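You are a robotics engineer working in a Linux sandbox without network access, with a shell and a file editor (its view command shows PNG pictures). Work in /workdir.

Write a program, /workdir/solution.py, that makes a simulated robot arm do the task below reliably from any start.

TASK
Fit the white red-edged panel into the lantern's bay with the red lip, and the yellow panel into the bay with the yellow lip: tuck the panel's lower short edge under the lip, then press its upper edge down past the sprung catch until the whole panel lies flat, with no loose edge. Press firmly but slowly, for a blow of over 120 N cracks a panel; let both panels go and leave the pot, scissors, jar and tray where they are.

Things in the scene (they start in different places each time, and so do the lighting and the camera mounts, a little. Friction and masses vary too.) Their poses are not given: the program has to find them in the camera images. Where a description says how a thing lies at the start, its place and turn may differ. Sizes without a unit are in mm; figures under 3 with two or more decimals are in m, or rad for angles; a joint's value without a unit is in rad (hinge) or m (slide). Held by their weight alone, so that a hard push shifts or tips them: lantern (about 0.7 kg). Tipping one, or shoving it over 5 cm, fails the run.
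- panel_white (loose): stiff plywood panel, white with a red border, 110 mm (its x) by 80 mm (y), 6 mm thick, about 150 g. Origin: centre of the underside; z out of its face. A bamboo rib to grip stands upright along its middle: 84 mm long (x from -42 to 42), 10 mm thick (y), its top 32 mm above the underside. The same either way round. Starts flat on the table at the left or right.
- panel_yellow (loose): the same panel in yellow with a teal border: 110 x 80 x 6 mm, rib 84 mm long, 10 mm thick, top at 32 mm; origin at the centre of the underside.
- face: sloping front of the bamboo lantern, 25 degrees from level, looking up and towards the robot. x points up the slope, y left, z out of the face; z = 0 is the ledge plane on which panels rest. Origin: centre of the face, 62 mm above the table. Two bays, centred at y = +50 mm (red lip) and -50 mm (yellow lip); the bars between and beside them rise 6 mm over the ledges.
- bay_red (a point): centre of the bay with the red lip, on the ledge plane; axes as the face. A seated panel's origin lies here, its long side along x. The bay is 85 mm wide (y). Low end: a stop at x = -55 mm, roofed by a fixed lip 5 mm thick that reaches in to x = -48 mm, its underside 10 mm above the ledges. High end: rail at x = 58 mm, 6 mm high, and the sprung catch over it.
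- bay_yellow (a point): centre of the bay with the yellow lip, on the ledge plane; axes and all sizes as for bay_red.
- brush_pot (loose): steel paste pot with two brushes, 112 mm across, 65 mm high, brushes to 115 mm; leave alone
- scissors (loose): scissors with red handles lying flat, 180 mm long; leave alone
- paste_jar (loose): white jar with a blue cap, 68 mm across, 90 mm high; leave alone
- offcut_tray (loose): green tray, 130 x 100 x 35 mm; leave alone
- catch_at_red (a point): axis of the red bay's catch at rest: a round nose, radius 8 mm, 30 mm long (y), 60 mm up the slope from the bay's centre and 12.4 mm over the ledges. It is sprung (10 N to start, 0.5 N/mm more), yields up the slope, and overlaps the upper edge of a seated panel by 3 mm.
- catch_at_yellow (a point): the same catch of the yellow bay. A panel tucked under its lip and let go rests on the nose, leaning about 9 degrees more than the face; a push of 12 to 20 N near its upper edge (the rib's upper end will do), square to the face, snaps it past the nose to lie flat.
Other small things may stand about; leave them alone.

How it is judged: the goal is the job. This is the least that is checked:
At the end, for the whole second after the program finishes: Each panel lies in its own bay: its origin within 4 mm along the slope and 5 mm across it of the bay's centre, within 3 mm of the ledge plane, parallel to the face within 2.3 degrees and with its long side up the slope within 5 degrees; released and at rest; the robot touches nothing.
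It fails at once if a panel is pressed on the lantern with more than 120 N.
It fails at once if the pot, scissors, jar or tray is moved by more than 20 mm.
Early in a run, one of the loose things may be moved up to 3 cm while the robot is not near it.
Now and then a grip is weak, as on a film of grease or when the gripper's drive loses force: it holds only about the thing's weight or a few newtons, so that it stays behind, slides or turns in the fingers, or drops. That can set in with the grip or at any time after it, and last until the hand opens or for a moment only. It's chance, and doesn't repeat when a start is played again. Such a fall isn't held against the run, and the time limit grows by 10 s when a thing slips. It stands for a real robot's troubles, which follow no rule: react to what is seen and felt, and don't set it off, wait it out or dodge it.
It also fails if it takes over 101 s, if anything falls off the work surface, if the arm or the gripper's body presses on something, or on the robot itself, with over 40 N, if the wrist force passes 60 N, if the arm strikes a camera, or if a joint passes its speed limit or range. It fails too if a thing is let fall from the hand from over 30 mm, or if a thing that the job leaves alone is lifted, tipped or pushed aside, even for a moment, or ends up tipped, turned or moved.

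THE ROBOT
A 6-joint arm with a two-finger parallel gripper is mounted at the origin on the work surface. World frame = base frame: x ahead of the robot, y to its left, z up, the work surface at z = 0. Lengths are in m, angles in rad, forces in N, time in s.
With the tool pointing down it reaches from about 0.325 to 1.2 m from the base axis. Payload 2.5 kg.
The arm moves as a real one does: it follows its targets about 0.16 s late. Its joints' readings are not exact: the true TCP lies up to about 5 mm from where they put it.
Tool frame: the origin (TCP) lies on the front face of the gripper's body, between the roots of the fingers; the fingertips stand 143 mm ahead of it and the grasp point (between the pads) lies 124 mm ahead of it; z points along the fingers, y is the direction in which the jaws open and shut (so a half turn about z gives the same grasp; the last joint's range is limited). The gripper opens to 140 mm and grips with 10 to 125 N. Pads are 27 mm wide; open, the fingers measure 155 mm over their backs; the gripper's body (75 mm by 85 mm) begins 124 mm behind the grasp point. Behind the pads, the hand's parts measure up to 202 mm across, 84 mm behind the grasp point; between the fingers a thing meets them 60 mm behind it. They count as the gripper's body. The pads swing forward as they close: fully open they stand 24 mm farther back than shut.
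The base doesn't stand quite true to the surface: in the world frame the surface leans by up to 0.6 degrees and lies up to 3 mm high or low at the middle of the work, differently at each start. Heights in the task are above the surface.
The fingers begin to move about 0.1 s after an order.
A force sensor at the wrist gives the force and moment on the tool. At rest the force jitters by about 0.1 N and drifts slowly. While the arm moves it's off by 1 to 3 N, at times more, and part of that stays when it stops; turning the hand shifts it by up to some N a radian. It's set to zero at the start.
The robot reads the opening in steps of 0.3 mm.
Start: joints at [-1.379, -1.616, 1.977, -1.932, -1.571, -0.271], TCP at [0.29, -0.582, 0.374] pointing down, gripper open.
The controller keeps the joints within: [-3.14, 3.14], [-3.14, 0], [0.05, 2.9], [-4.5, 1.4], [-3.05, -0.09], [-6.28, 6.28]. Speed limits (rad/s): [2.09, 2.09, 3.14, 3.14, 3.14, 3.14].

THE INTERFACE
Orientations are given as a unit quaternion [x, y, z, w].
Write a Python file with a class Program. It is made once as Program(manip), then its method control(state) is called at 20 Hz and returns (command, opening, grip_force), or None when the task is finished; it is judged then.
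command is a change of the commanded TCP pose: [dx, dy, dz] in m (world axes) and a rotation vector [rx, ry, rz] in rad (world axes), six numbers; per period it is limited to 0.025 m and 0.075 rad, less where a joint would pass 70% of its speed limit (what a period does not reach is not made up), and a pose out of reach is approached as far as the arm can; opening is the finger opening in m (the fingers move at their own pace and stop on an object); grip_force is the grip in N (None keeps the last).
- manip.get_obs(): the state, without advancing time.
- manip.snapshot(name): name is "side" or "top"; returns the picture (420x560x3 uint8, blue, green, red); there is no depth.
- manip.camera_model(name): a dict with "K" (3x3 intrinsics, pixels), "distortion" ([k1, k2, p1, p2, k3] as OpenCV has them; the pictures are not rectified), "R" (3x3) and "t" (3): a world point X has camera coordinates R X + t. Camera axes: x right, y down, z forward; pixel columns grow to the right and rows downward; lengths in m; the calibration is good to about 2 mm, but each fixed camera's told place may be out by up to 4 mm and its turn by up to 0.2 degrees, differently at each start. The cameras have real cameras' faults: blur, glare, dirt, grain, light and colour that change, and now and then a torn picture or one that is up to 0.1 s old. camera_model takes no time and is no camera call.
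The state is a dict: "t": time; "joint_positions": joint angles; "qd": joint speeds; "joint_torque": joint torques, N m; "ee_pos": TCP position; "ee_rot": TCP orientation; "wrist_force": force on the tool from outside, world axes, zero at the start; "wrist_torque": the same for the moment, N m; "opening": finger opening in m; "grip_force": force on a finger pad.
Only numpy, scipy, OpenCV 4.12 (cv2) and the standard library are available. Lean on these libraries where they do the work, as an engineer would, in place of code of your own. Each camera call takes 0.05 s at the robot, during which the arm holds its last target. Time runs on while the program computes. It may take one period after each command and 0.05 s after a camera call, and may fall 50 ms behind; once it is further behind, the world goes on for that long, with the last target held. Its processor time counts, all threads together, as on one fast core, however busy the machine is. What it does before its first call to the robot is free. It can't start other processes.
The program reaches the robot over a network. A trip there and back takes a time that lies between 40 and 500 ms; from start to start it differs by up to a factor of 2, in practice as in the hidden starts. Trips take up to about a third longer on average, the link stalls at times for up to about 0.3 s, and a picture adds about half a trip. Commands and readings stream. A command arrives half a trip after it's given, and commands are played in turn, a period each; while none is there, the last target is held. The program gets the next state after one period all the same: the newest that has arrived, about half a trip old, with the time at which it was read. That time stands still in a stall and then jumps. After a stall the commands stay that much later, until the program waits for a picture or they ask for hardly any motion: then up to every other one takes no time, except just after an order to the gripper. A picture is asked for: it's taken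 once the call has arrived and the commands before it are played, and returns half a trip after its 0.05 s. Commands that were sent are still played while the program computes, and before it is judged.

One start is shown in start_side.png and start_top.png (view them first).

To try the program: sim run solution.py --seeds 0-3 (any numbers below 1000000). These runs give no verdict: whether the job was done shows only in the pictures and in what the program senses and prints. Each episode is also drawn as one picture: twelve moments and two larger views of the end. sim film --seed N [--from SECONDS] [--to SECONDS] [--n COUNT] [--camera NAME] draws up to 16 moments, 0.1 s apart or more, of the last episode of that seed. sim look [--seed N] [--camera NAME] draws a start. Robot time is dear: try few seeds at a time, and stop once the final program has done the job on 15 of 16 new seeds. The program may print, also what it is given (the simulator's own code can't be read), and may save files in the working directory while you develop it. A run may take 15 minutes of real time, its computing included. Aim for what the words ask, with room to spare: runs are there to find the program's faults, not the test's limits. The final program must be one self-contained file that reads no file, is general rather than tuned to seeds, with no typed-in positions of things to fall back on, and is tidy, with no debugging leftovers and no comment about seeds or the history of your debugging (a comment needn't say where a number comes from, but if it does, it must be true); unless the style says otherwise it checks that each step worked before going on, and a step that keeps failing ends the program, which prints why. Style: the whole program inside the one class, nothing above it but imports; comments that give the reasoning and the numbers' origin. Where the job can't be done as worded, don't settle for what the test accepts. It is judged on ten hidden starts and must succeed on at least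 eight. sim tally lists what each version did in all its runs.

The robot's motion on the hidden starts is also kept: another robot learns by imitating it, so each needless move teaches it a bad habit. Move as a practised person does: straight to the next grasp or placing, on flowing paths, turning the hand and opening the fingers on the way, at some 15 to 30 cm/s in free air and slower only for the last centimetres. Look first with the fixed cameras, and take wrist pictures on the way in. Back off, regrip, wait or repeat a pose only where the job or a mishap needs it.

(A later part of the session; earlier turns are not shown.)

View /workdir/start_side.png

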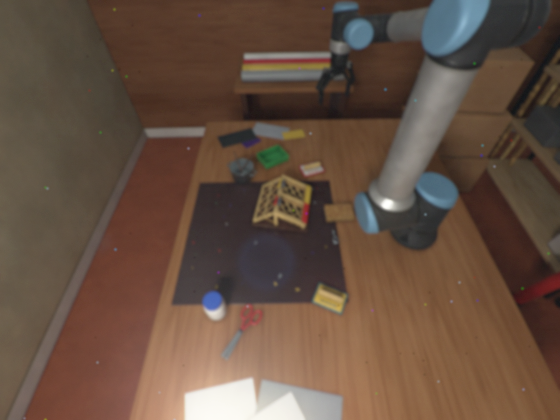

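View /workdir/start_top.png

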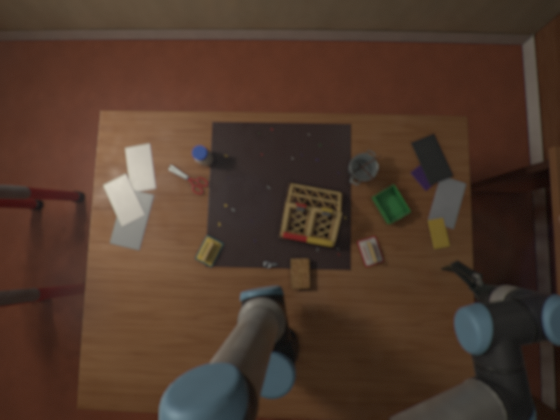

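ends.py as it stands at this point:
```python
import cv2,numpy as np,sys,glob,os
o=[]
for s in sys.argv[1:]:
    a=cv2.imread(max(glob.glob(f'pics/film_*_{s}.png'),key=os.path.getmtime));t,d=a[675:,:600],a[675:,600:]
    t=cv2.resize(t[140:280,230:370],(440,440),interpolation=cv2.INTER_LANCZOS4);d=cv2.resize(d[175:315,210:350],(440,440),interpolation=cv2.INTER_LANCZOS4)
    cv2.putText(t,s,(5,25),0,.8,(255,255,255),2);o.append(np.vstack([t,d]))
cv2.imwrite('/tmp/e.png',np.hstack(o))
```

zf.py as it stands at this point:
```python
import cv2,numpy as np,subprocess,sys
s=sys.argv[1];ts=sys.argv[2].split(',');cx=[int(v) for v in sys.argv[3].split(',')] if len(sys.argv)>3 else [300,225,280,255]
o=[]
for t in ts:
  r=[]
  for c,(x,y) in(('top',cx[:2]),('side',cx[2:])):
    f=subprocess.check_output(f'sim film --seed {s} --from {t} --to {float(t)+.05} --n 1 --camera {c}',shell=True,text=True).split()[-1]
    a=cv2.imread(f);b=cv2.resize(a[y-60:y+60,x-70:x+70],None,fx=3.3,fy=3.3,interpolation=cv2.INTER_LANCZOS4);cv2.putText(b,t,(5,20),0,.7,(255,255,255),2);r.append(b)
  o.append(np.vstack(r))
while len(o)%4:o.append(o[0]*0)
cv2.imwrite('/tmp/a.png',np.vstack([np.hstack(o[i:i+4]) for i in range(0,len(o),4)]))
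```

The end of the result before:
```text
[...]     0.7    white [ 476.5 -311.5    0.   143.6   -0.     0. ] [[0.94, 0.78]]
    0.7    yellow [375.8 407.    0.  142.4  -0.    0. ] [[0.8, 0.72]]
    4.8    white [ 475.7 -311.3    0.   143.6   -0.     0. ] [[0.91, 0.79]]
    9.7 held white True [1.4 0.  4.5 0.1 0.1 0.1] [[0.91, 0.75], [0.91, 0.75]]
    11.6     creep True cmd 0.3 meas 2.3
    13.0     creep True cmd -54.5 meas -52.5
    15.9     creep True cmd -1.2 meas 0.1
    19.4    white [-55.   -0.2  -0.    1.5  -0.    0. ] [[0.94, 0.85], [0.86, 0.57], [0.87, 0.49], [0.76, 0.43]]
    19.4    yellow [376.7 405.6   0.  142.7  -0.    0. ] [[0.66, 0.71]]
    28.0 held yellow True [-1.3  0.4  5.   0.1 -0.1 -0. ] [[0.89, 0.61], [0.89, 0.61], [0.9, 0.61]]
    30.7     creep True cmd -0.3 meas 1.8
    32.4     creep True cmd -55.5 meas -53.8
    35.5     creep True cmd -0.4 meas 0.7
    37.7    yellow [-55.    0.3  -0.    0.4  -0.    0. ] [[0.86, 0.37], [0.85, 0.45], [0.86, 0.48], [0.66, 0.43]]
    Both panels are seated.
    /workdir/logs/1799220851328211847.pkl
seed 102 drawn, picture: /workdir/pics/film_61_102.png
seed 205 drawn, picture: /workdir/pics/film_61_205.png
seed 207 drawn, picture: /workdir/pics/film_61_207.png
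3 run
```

```bash
cd /workdir && md5sum solution.py; sim run solution.py --seeds 300-305 | grep -v drawn; cat >> ends.py <<'E'
a=cv2.imread('/tmp/e.png');k=min(1,1980/a.shape[1]);cv2.imwrite('/tmp/e.png',cv2.resize(a,None,fx=k,fy=k,interpolation=cv2.INTER_AREA))
E
python3 ends.py 300 301 302 303 304 305
```

View /tmp/e.png

```text
5a96798fb59319f07c253e8f35f07726  solution.py
seed 300: ran (36.31 s, 3.9 s of it while the program computed)
  peaks (forces smoothed over 0.04 s; joint_speed as a share of its limit): {'wrist_N': 15.59, 'joint_speed': 0.48}
  printed:
    Both panels are seated.
seed 301: ran (34.51 s, 4.06 s of it while the program computed)
  peaks (forces smoothed over 0.04 s; joint_speed as a share of its limit): {'wrist_N': 15.17, 'joint_speed': 0.64}
  printed:
    Both panels are seated.
seed 302: ran (34.58 s, 4.99 s of it while the program computed)
  peaks (forces smoothed over 0.04 s; joint_speed as a share of its limit): {'wrist_N': 12.81, 'joint_speed': 0.54}
  printed:
    Both panels are seated.
seed 303: ran (39.35 s, 4.25 s of it while the program computed)
  peaks (forces smoothed over 0.04 s; joint_speed as a share of its limit): {'wrist_N': 18.05, 'joint_speed': 0.35}
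  printed:
    Both panels are seated.
seed 304: ran (32.42 s, 3.23 s of it while the program computed)
  peaks (forces smoothed over 0.04 s; joint_speed as a share of its limit): {'wrist_N': 15.54, 'joint_speed': 0.53}
  printed:
    Both panels are seated.
seed 305: ran (39.05 s, 3.92 s of it while the program computed)
  peaks (forces smoothed over 0.04 s; joint_speed as a share of its limit): {'wrist_N': 14.23, 'joint_speed': 0.57}
  printed:
    Both panels are seated.
6 run
```

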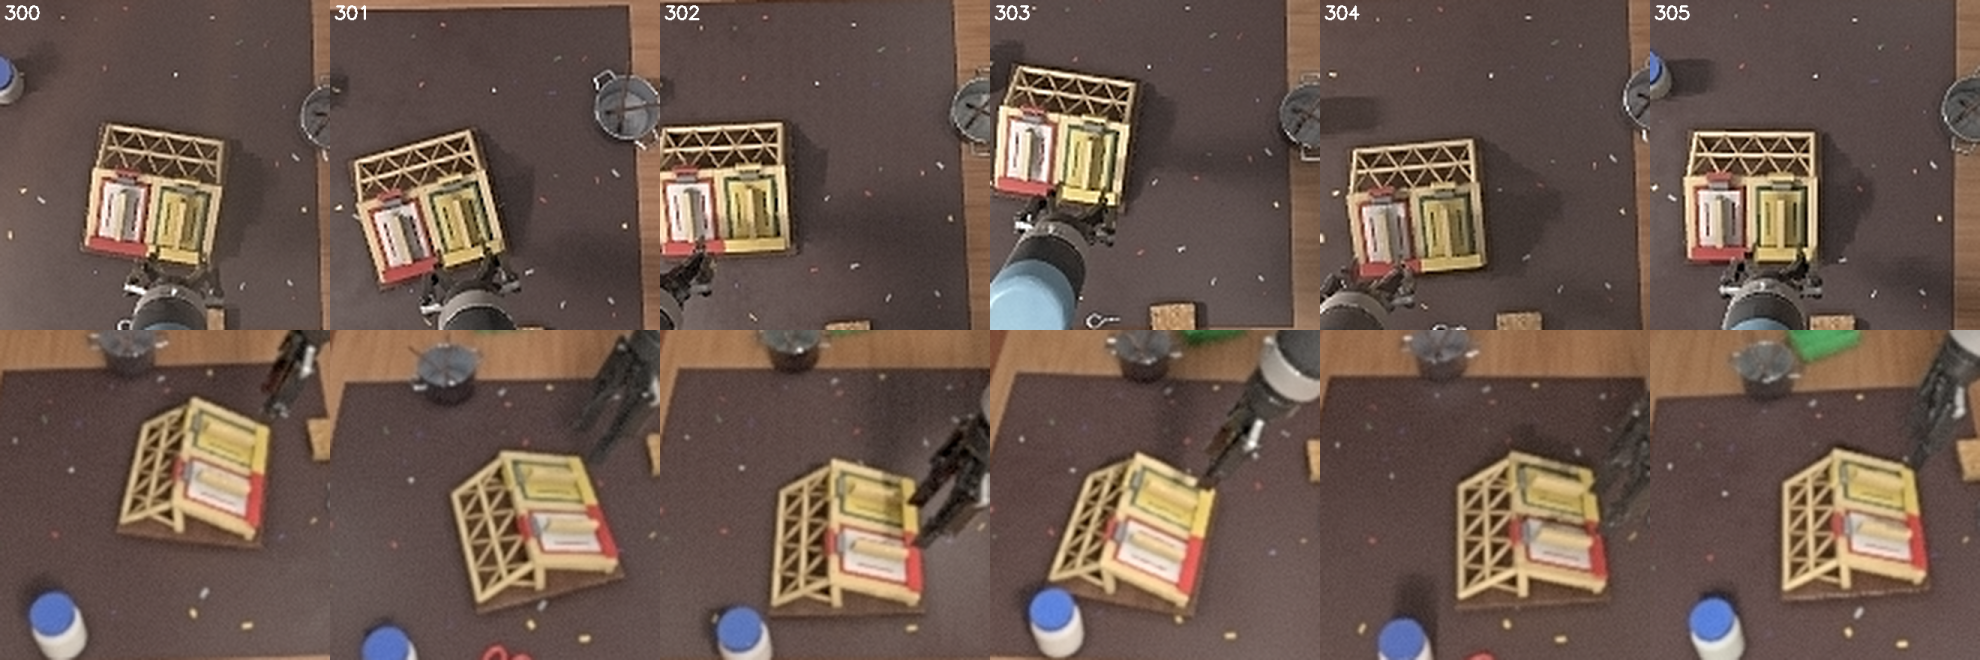

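```bash
cd /workdir && sim run solution.py --seeds 306-310 | grep -v drawn; python3 ends.py 306 307 308 309 310
```

View /tmp/e.png

```text
seed 306: ran (37.3 s, 4.03 s of it while the program computed)
  peaks (forces smoothed over 0.04 s; joint_speed as a share of its limit): {'wrist_N': 16.71, 'joint_speed': 0.52}
  printed:
    The white panel, try 1: the grip gave way in the bay.
    Both panels are seated.
seed 307: ran (34.54 s, 3.32 s of it while the program computed)
  peaks (forces smoothed over 0.04 s; joint_speed as a share of its limit): {'wrist_N': 15.89, 'joint_speed': 0.53}
  printed:
    Both panels are seated.
seed 308: ran (33.79 s, 3.59 s of it while the program computed)
  peaks (forces smoothed over 0.04 s; joint_speed as a share of its limit): {'wrist_N': 13.35, 'joint_speed': 0.39}
  printed:
    Both panels are seated.
seed 309: ran (34.75 s, 4.56 s of it while the program computed)
  peaks (forces smoothed over 0.04 s; joint_speed as a share of its limit): {'wrist_N': 15.36, 'joint_speed': 0.49}
  printed:
    Both panels are seated.
seed 310: ran (37.72 s, 4.16 s of it while the program computed)
  peaks (forces smoothed over 0.04 s; joint_speed as a share of its limit): {'wrist_N': 14.41, 'joint_speed': 0.41}
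  printed:
    Both panels are seated.
5 run
```

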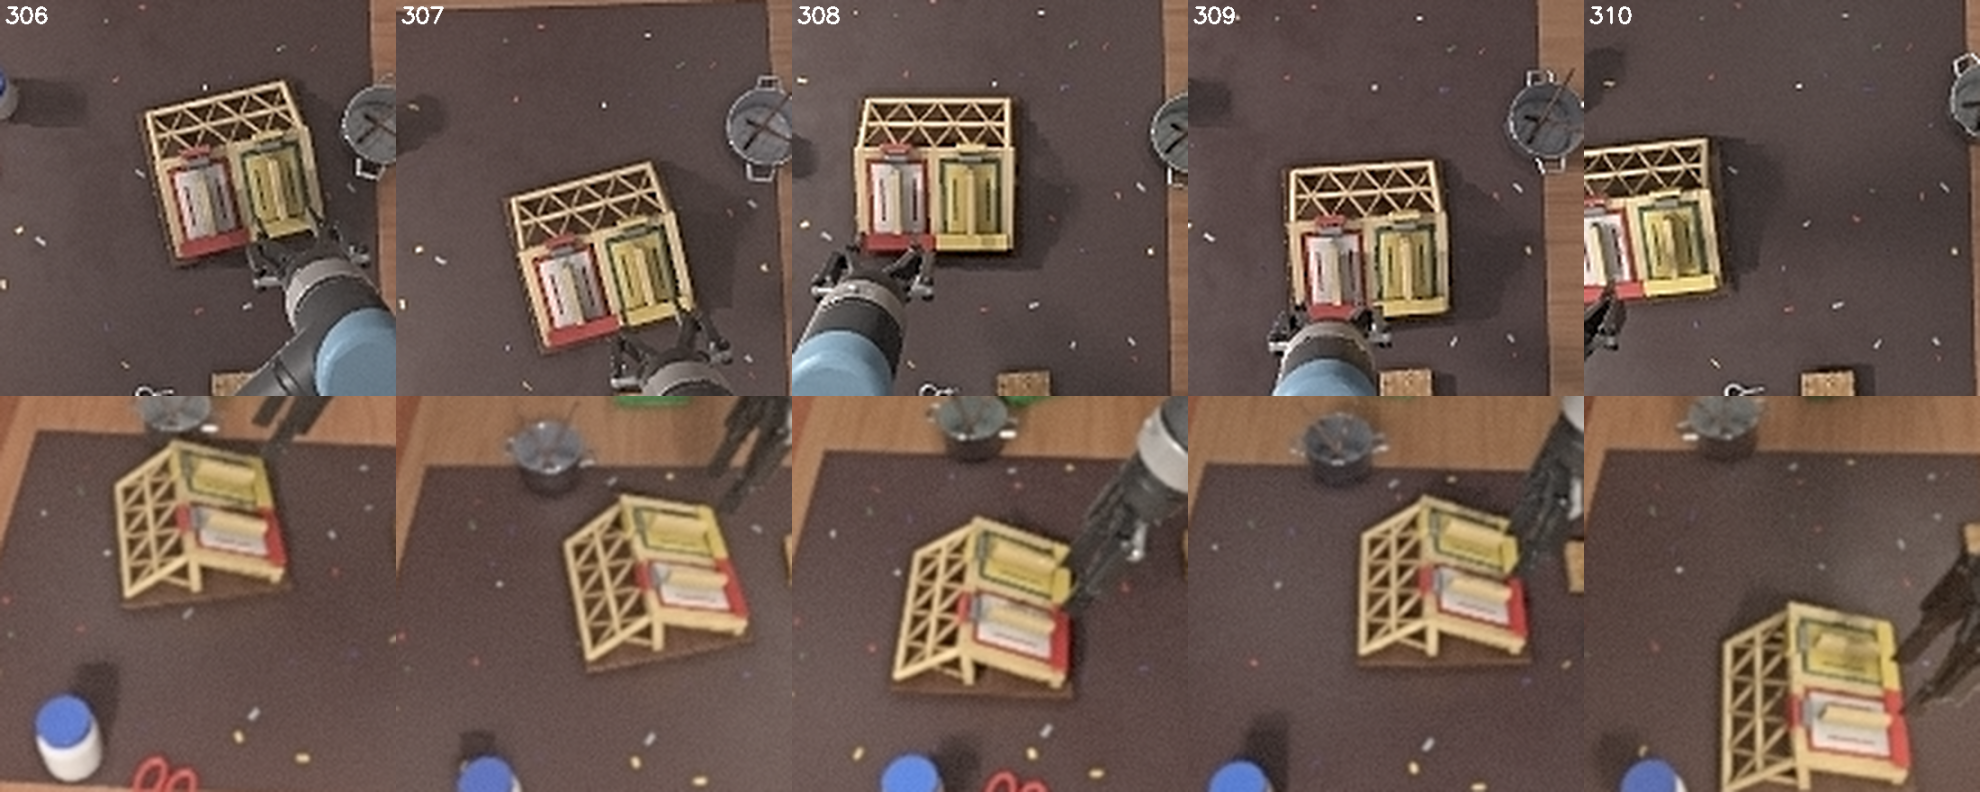

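```bash
cd /workdir && sim run solution.py --seeds 311-315 | grep -v drawn; python3 ends.py 311 312 313 314 315; sim tally | tail -12; md5sum solution.py; awk 'length>115' solution.py; grep -n -i "seed\|debug\|open(" solution.py
```

View /tmp/e.png

```text
seed 311: ran (33.22 s, 2.92 s of it while the program computed)
  peaks (forces smoothed over 0.04 s; joint_speed as a share of its limit): {'wrist_N': 14.45, 'joint_speed': 0.51}
  printed:
    Both panels are seated.
seed 312: ran (37.76 s, 5.51 s of it while the program computed)
  peaks (forces smoothed over 0.04 s; joint_speed as a share of its limit): {'wrist_N': 13.66, 'joint_speed': 0.51}
  printed:
    Both panels are seated.
seed 313: ran (87.9 s, 23.18 s of it while the program computed)
  peaks (forces smoothed over 0.04 s; joint_speed as a share of its limit): {'wrist_N': 49.67, 'joint_speed': 0.37}
  printed:
    The white panel, try 1: it has slipped in the fingers.
    The white panel, try 2: it jammed on the catch.
    The white panel, try 3: it jammed on the catch.
    The white panel, try 4: it jammed on the catch.
    The white panel, try 5: it jammed on the catch.
    Stopping: the white panel isn't seated after 5 tries.
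seed 314: ran (36.64 s, 4.44 s of it while the program computed)
  peaks (forces smoothed over 0.04 s; joint_speed as a share of its limit): {'wrist_N': 14.47, 'joint_speed': 0.42}
  printed:
    Both panels are seated.
seed 315: ran (32.24 s, 2.91 s of it while the program computed)
  peaks (forces smoothed over 0.04 s; joint_speed as a share of its limit): {'wrist_N': 13.82, 'joint_speed': 0.33}
  printed:
    Both panels are seated.
5 run
version 14, dev_14.py: 1 runs, on seeds 14; peak wrist force 15 N, highest fall 22 mm, largest shift of a thing to be left alone 0 mm
version 15, dev_13.py: 1 runs, on seeds 13; peak wrist force 15 N, highest fall 15 mm, largest shift of a thing to be left alone 0 mm
version 16, dev.py: 4 runs, on seeds 20-23; peak wrist force 16 N, highest fall 0 mm, largest shift of a thing to be left alone 0 mm
version 17, solution.py: 4 runs, on seeds 100-103; peak wrist force 63 N, highest fall 0 mm, largest shift of a thing to be left alone 0 mm
version 18, dev.py: 2 runs, on seeds 101-102; peak wrist force 63 N, highest fall 0 mm, largest shift of a thing to be left alone 0 mm
version 19, dev.py: 2 runs, on seeds 101-102; peak wrist force 15 N, highest fall 0 mm, largest shift of a thing to be left alone 0 mm
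version 20, dev_31.py: 1 runs, on seeds 31; peak wrist force 15 N, highest fall 0 mm, largest shift of a thing to be left alone 0 mm
version 21, dev_30.py: 1 runs, on seeds 30; peak wrist force 30 N, highest fall 0 mm, largest shift of a thing to be left alone 0 mm
version 22, solution.py: 10 runs, on seeds 200-209; peak wrist force 37 N, highest fall 0 mm, largest shift of a thing to be left alone 0 mm
version 23, dev.py: 2 runs, on seeds 205,207; peak wrist force 33 N, highest fall 0 mm, largest shift of a thing to be left alone 0 mm
version 24, dev.py: 3 runs, on seeds 102,205,207; peak wrist force 15 N, highest fall 8 mm, largest shift of a thing to be left alone 0 mm
version 25, solution.py as it stands: 16 runs, on seeds 300-315; peak wrist force 50 N, highest fall 8 mm, largest shift of a thing to be left alone 0 mm
5a96798fb59319f07c253e8f35f07726  solution.py
```

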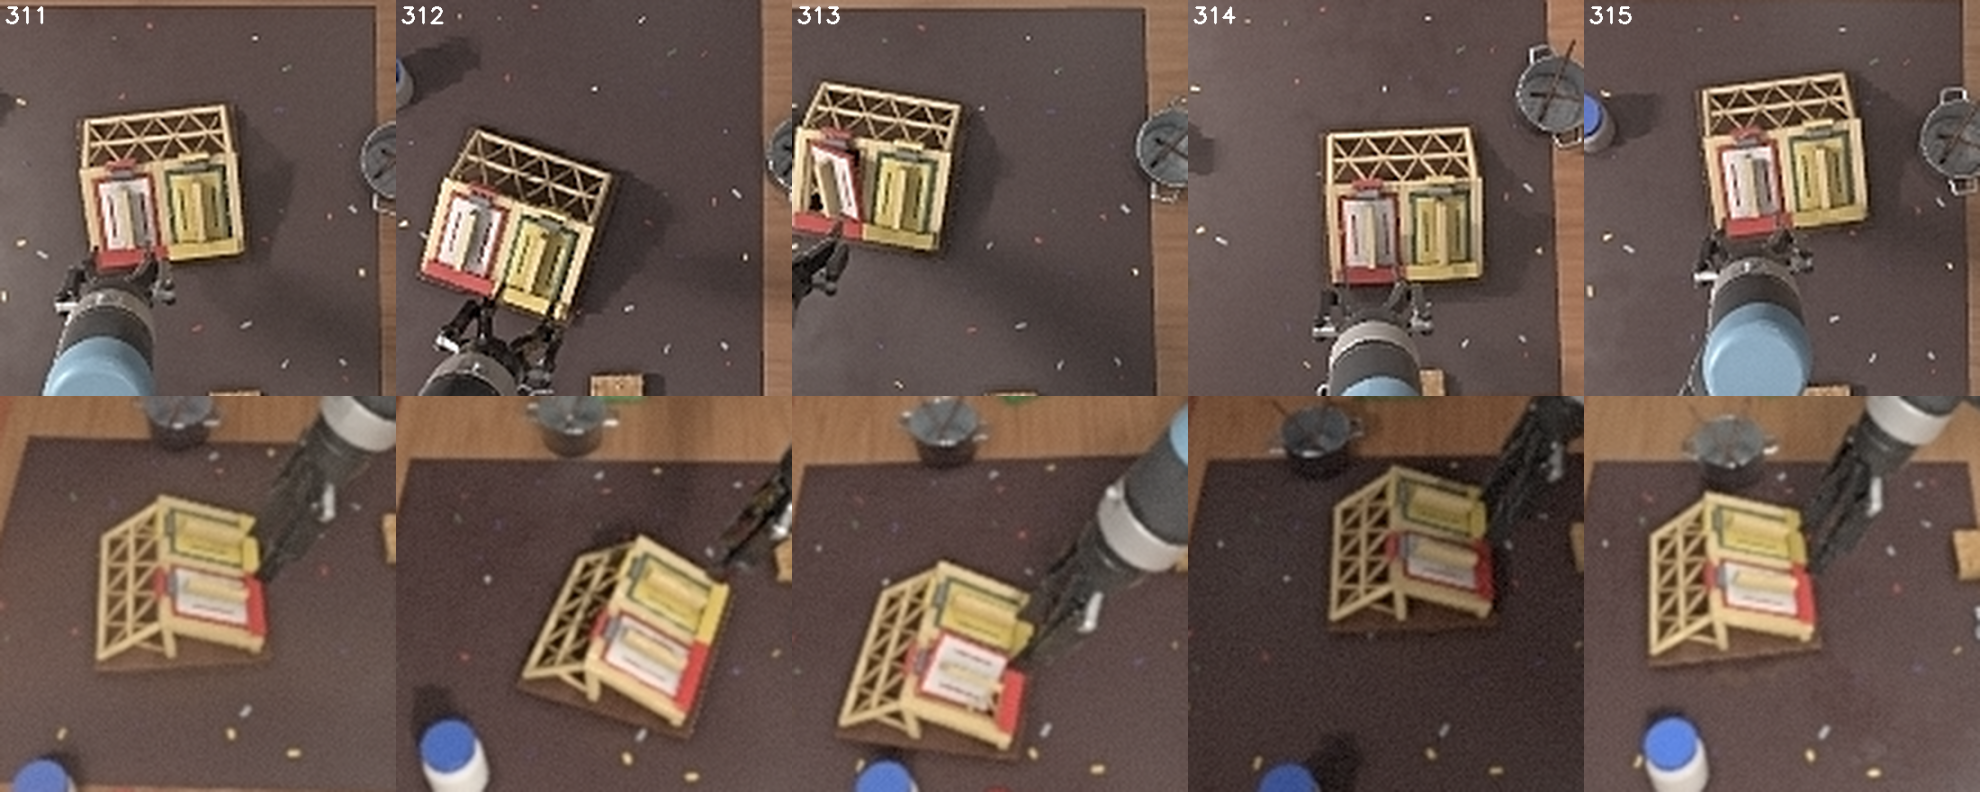

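```bash
cd /workdir && python3 zf.py 313 25,28,32,36,44,54,66,80 240,190,270,275
```

View /tmp/a.png

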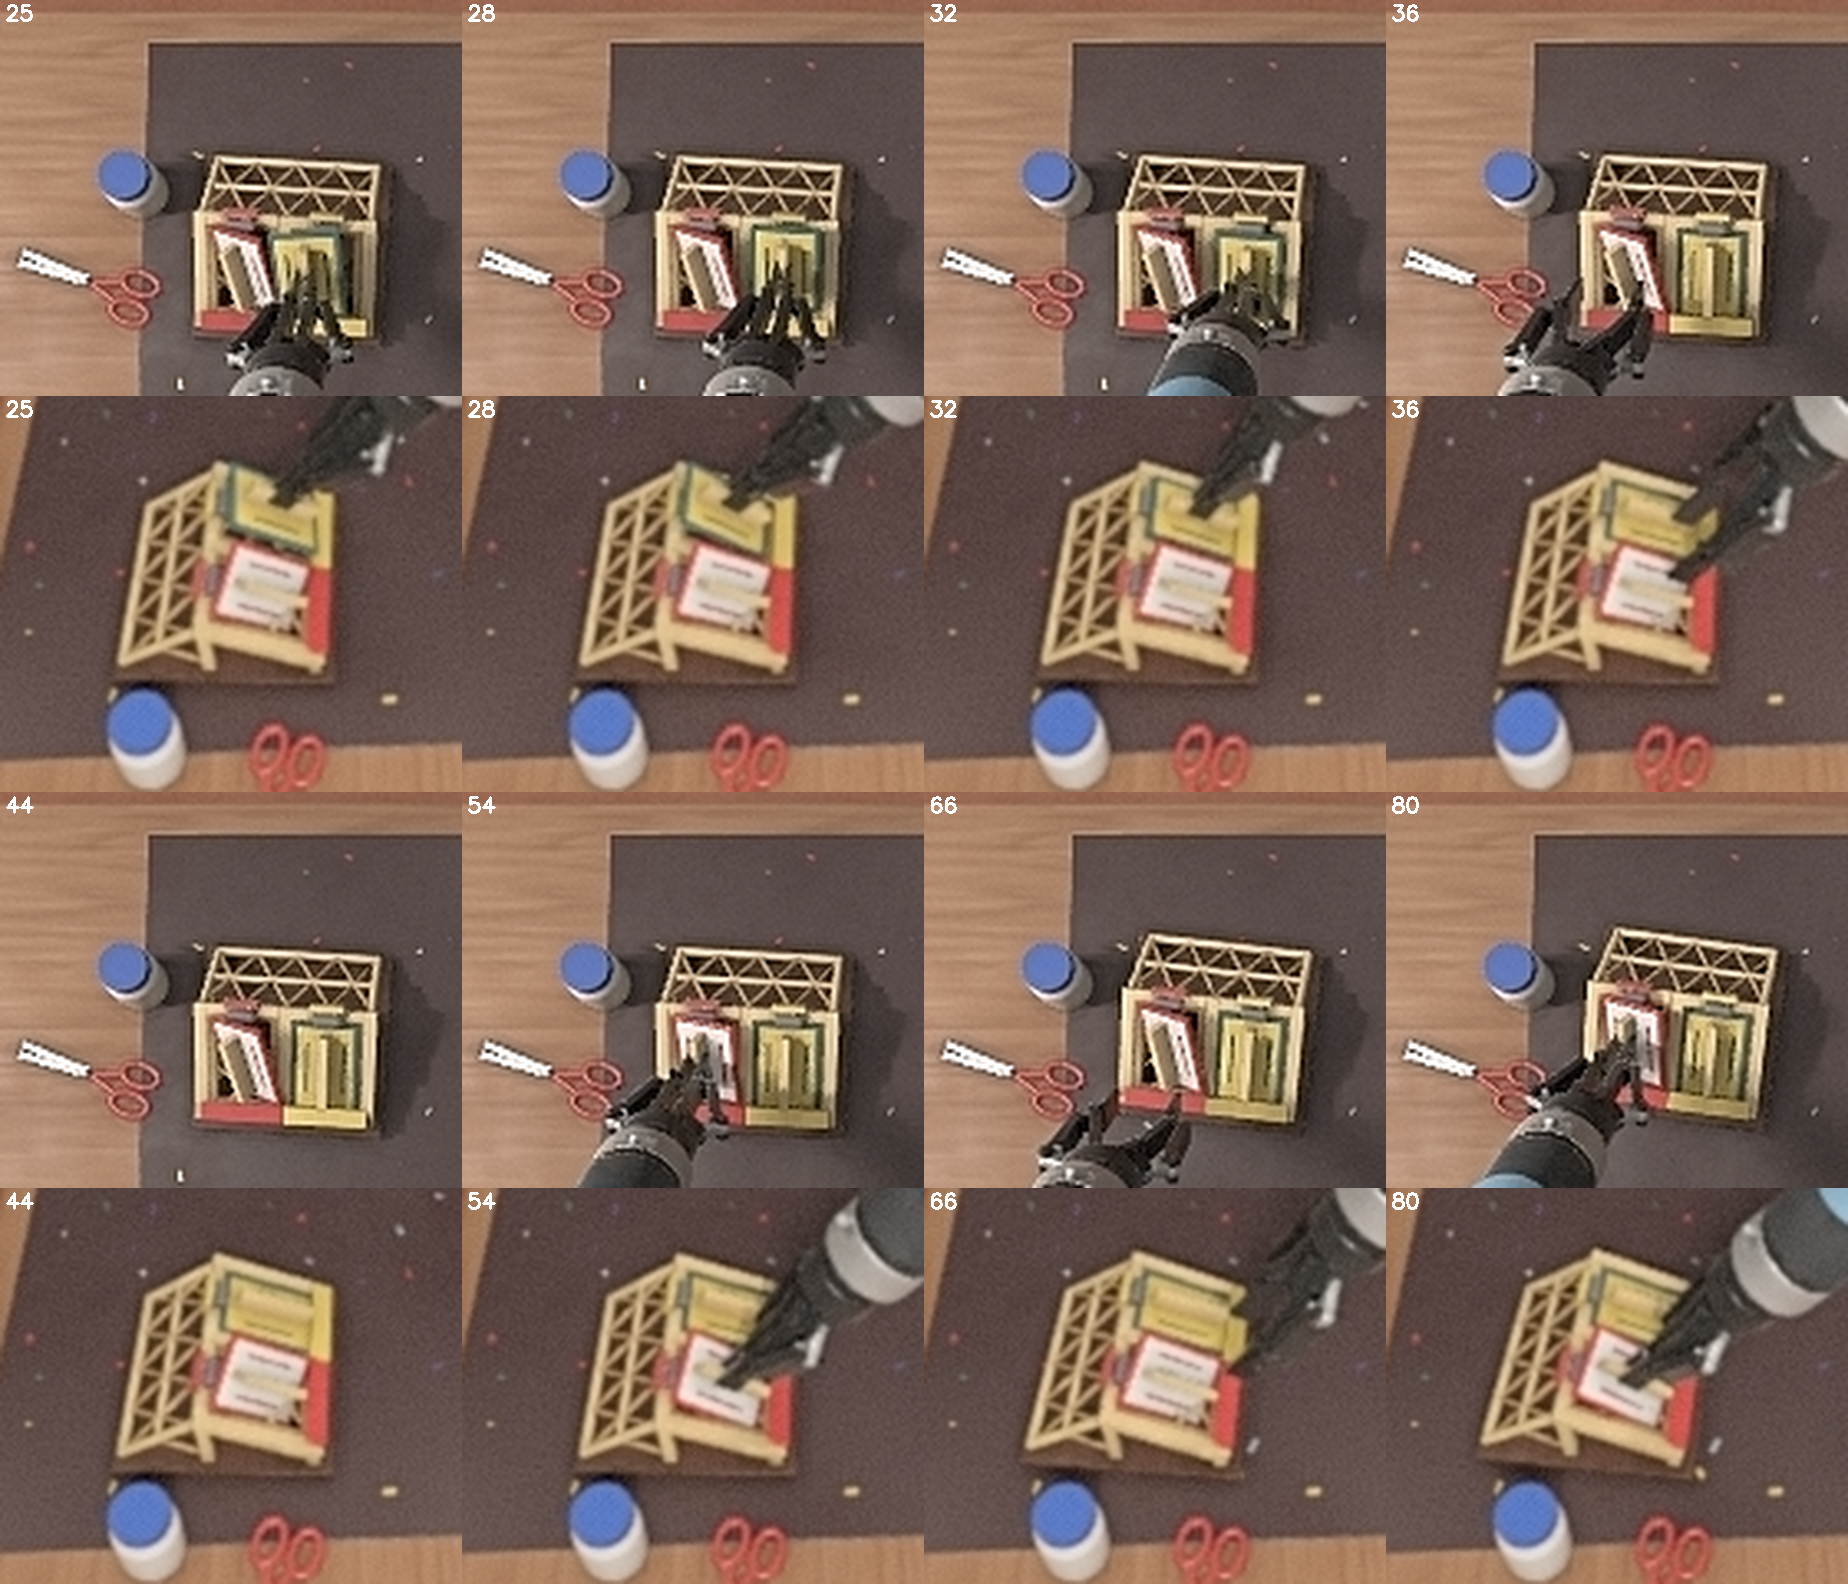

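```bash
cd /workdir && mkdir -p dev && for f in *.py *.sh; do [ "$f" = solution.py ] || mv "$f" dev/; done; mv logs dev/; rm -rf __pycache__; md5sum solution.py; ls
```

```text
5a96798fb59319f07c253e8f35f07726  solution.py
data
dev
old
pics
solution.py
start_side.png
start_top.png
```

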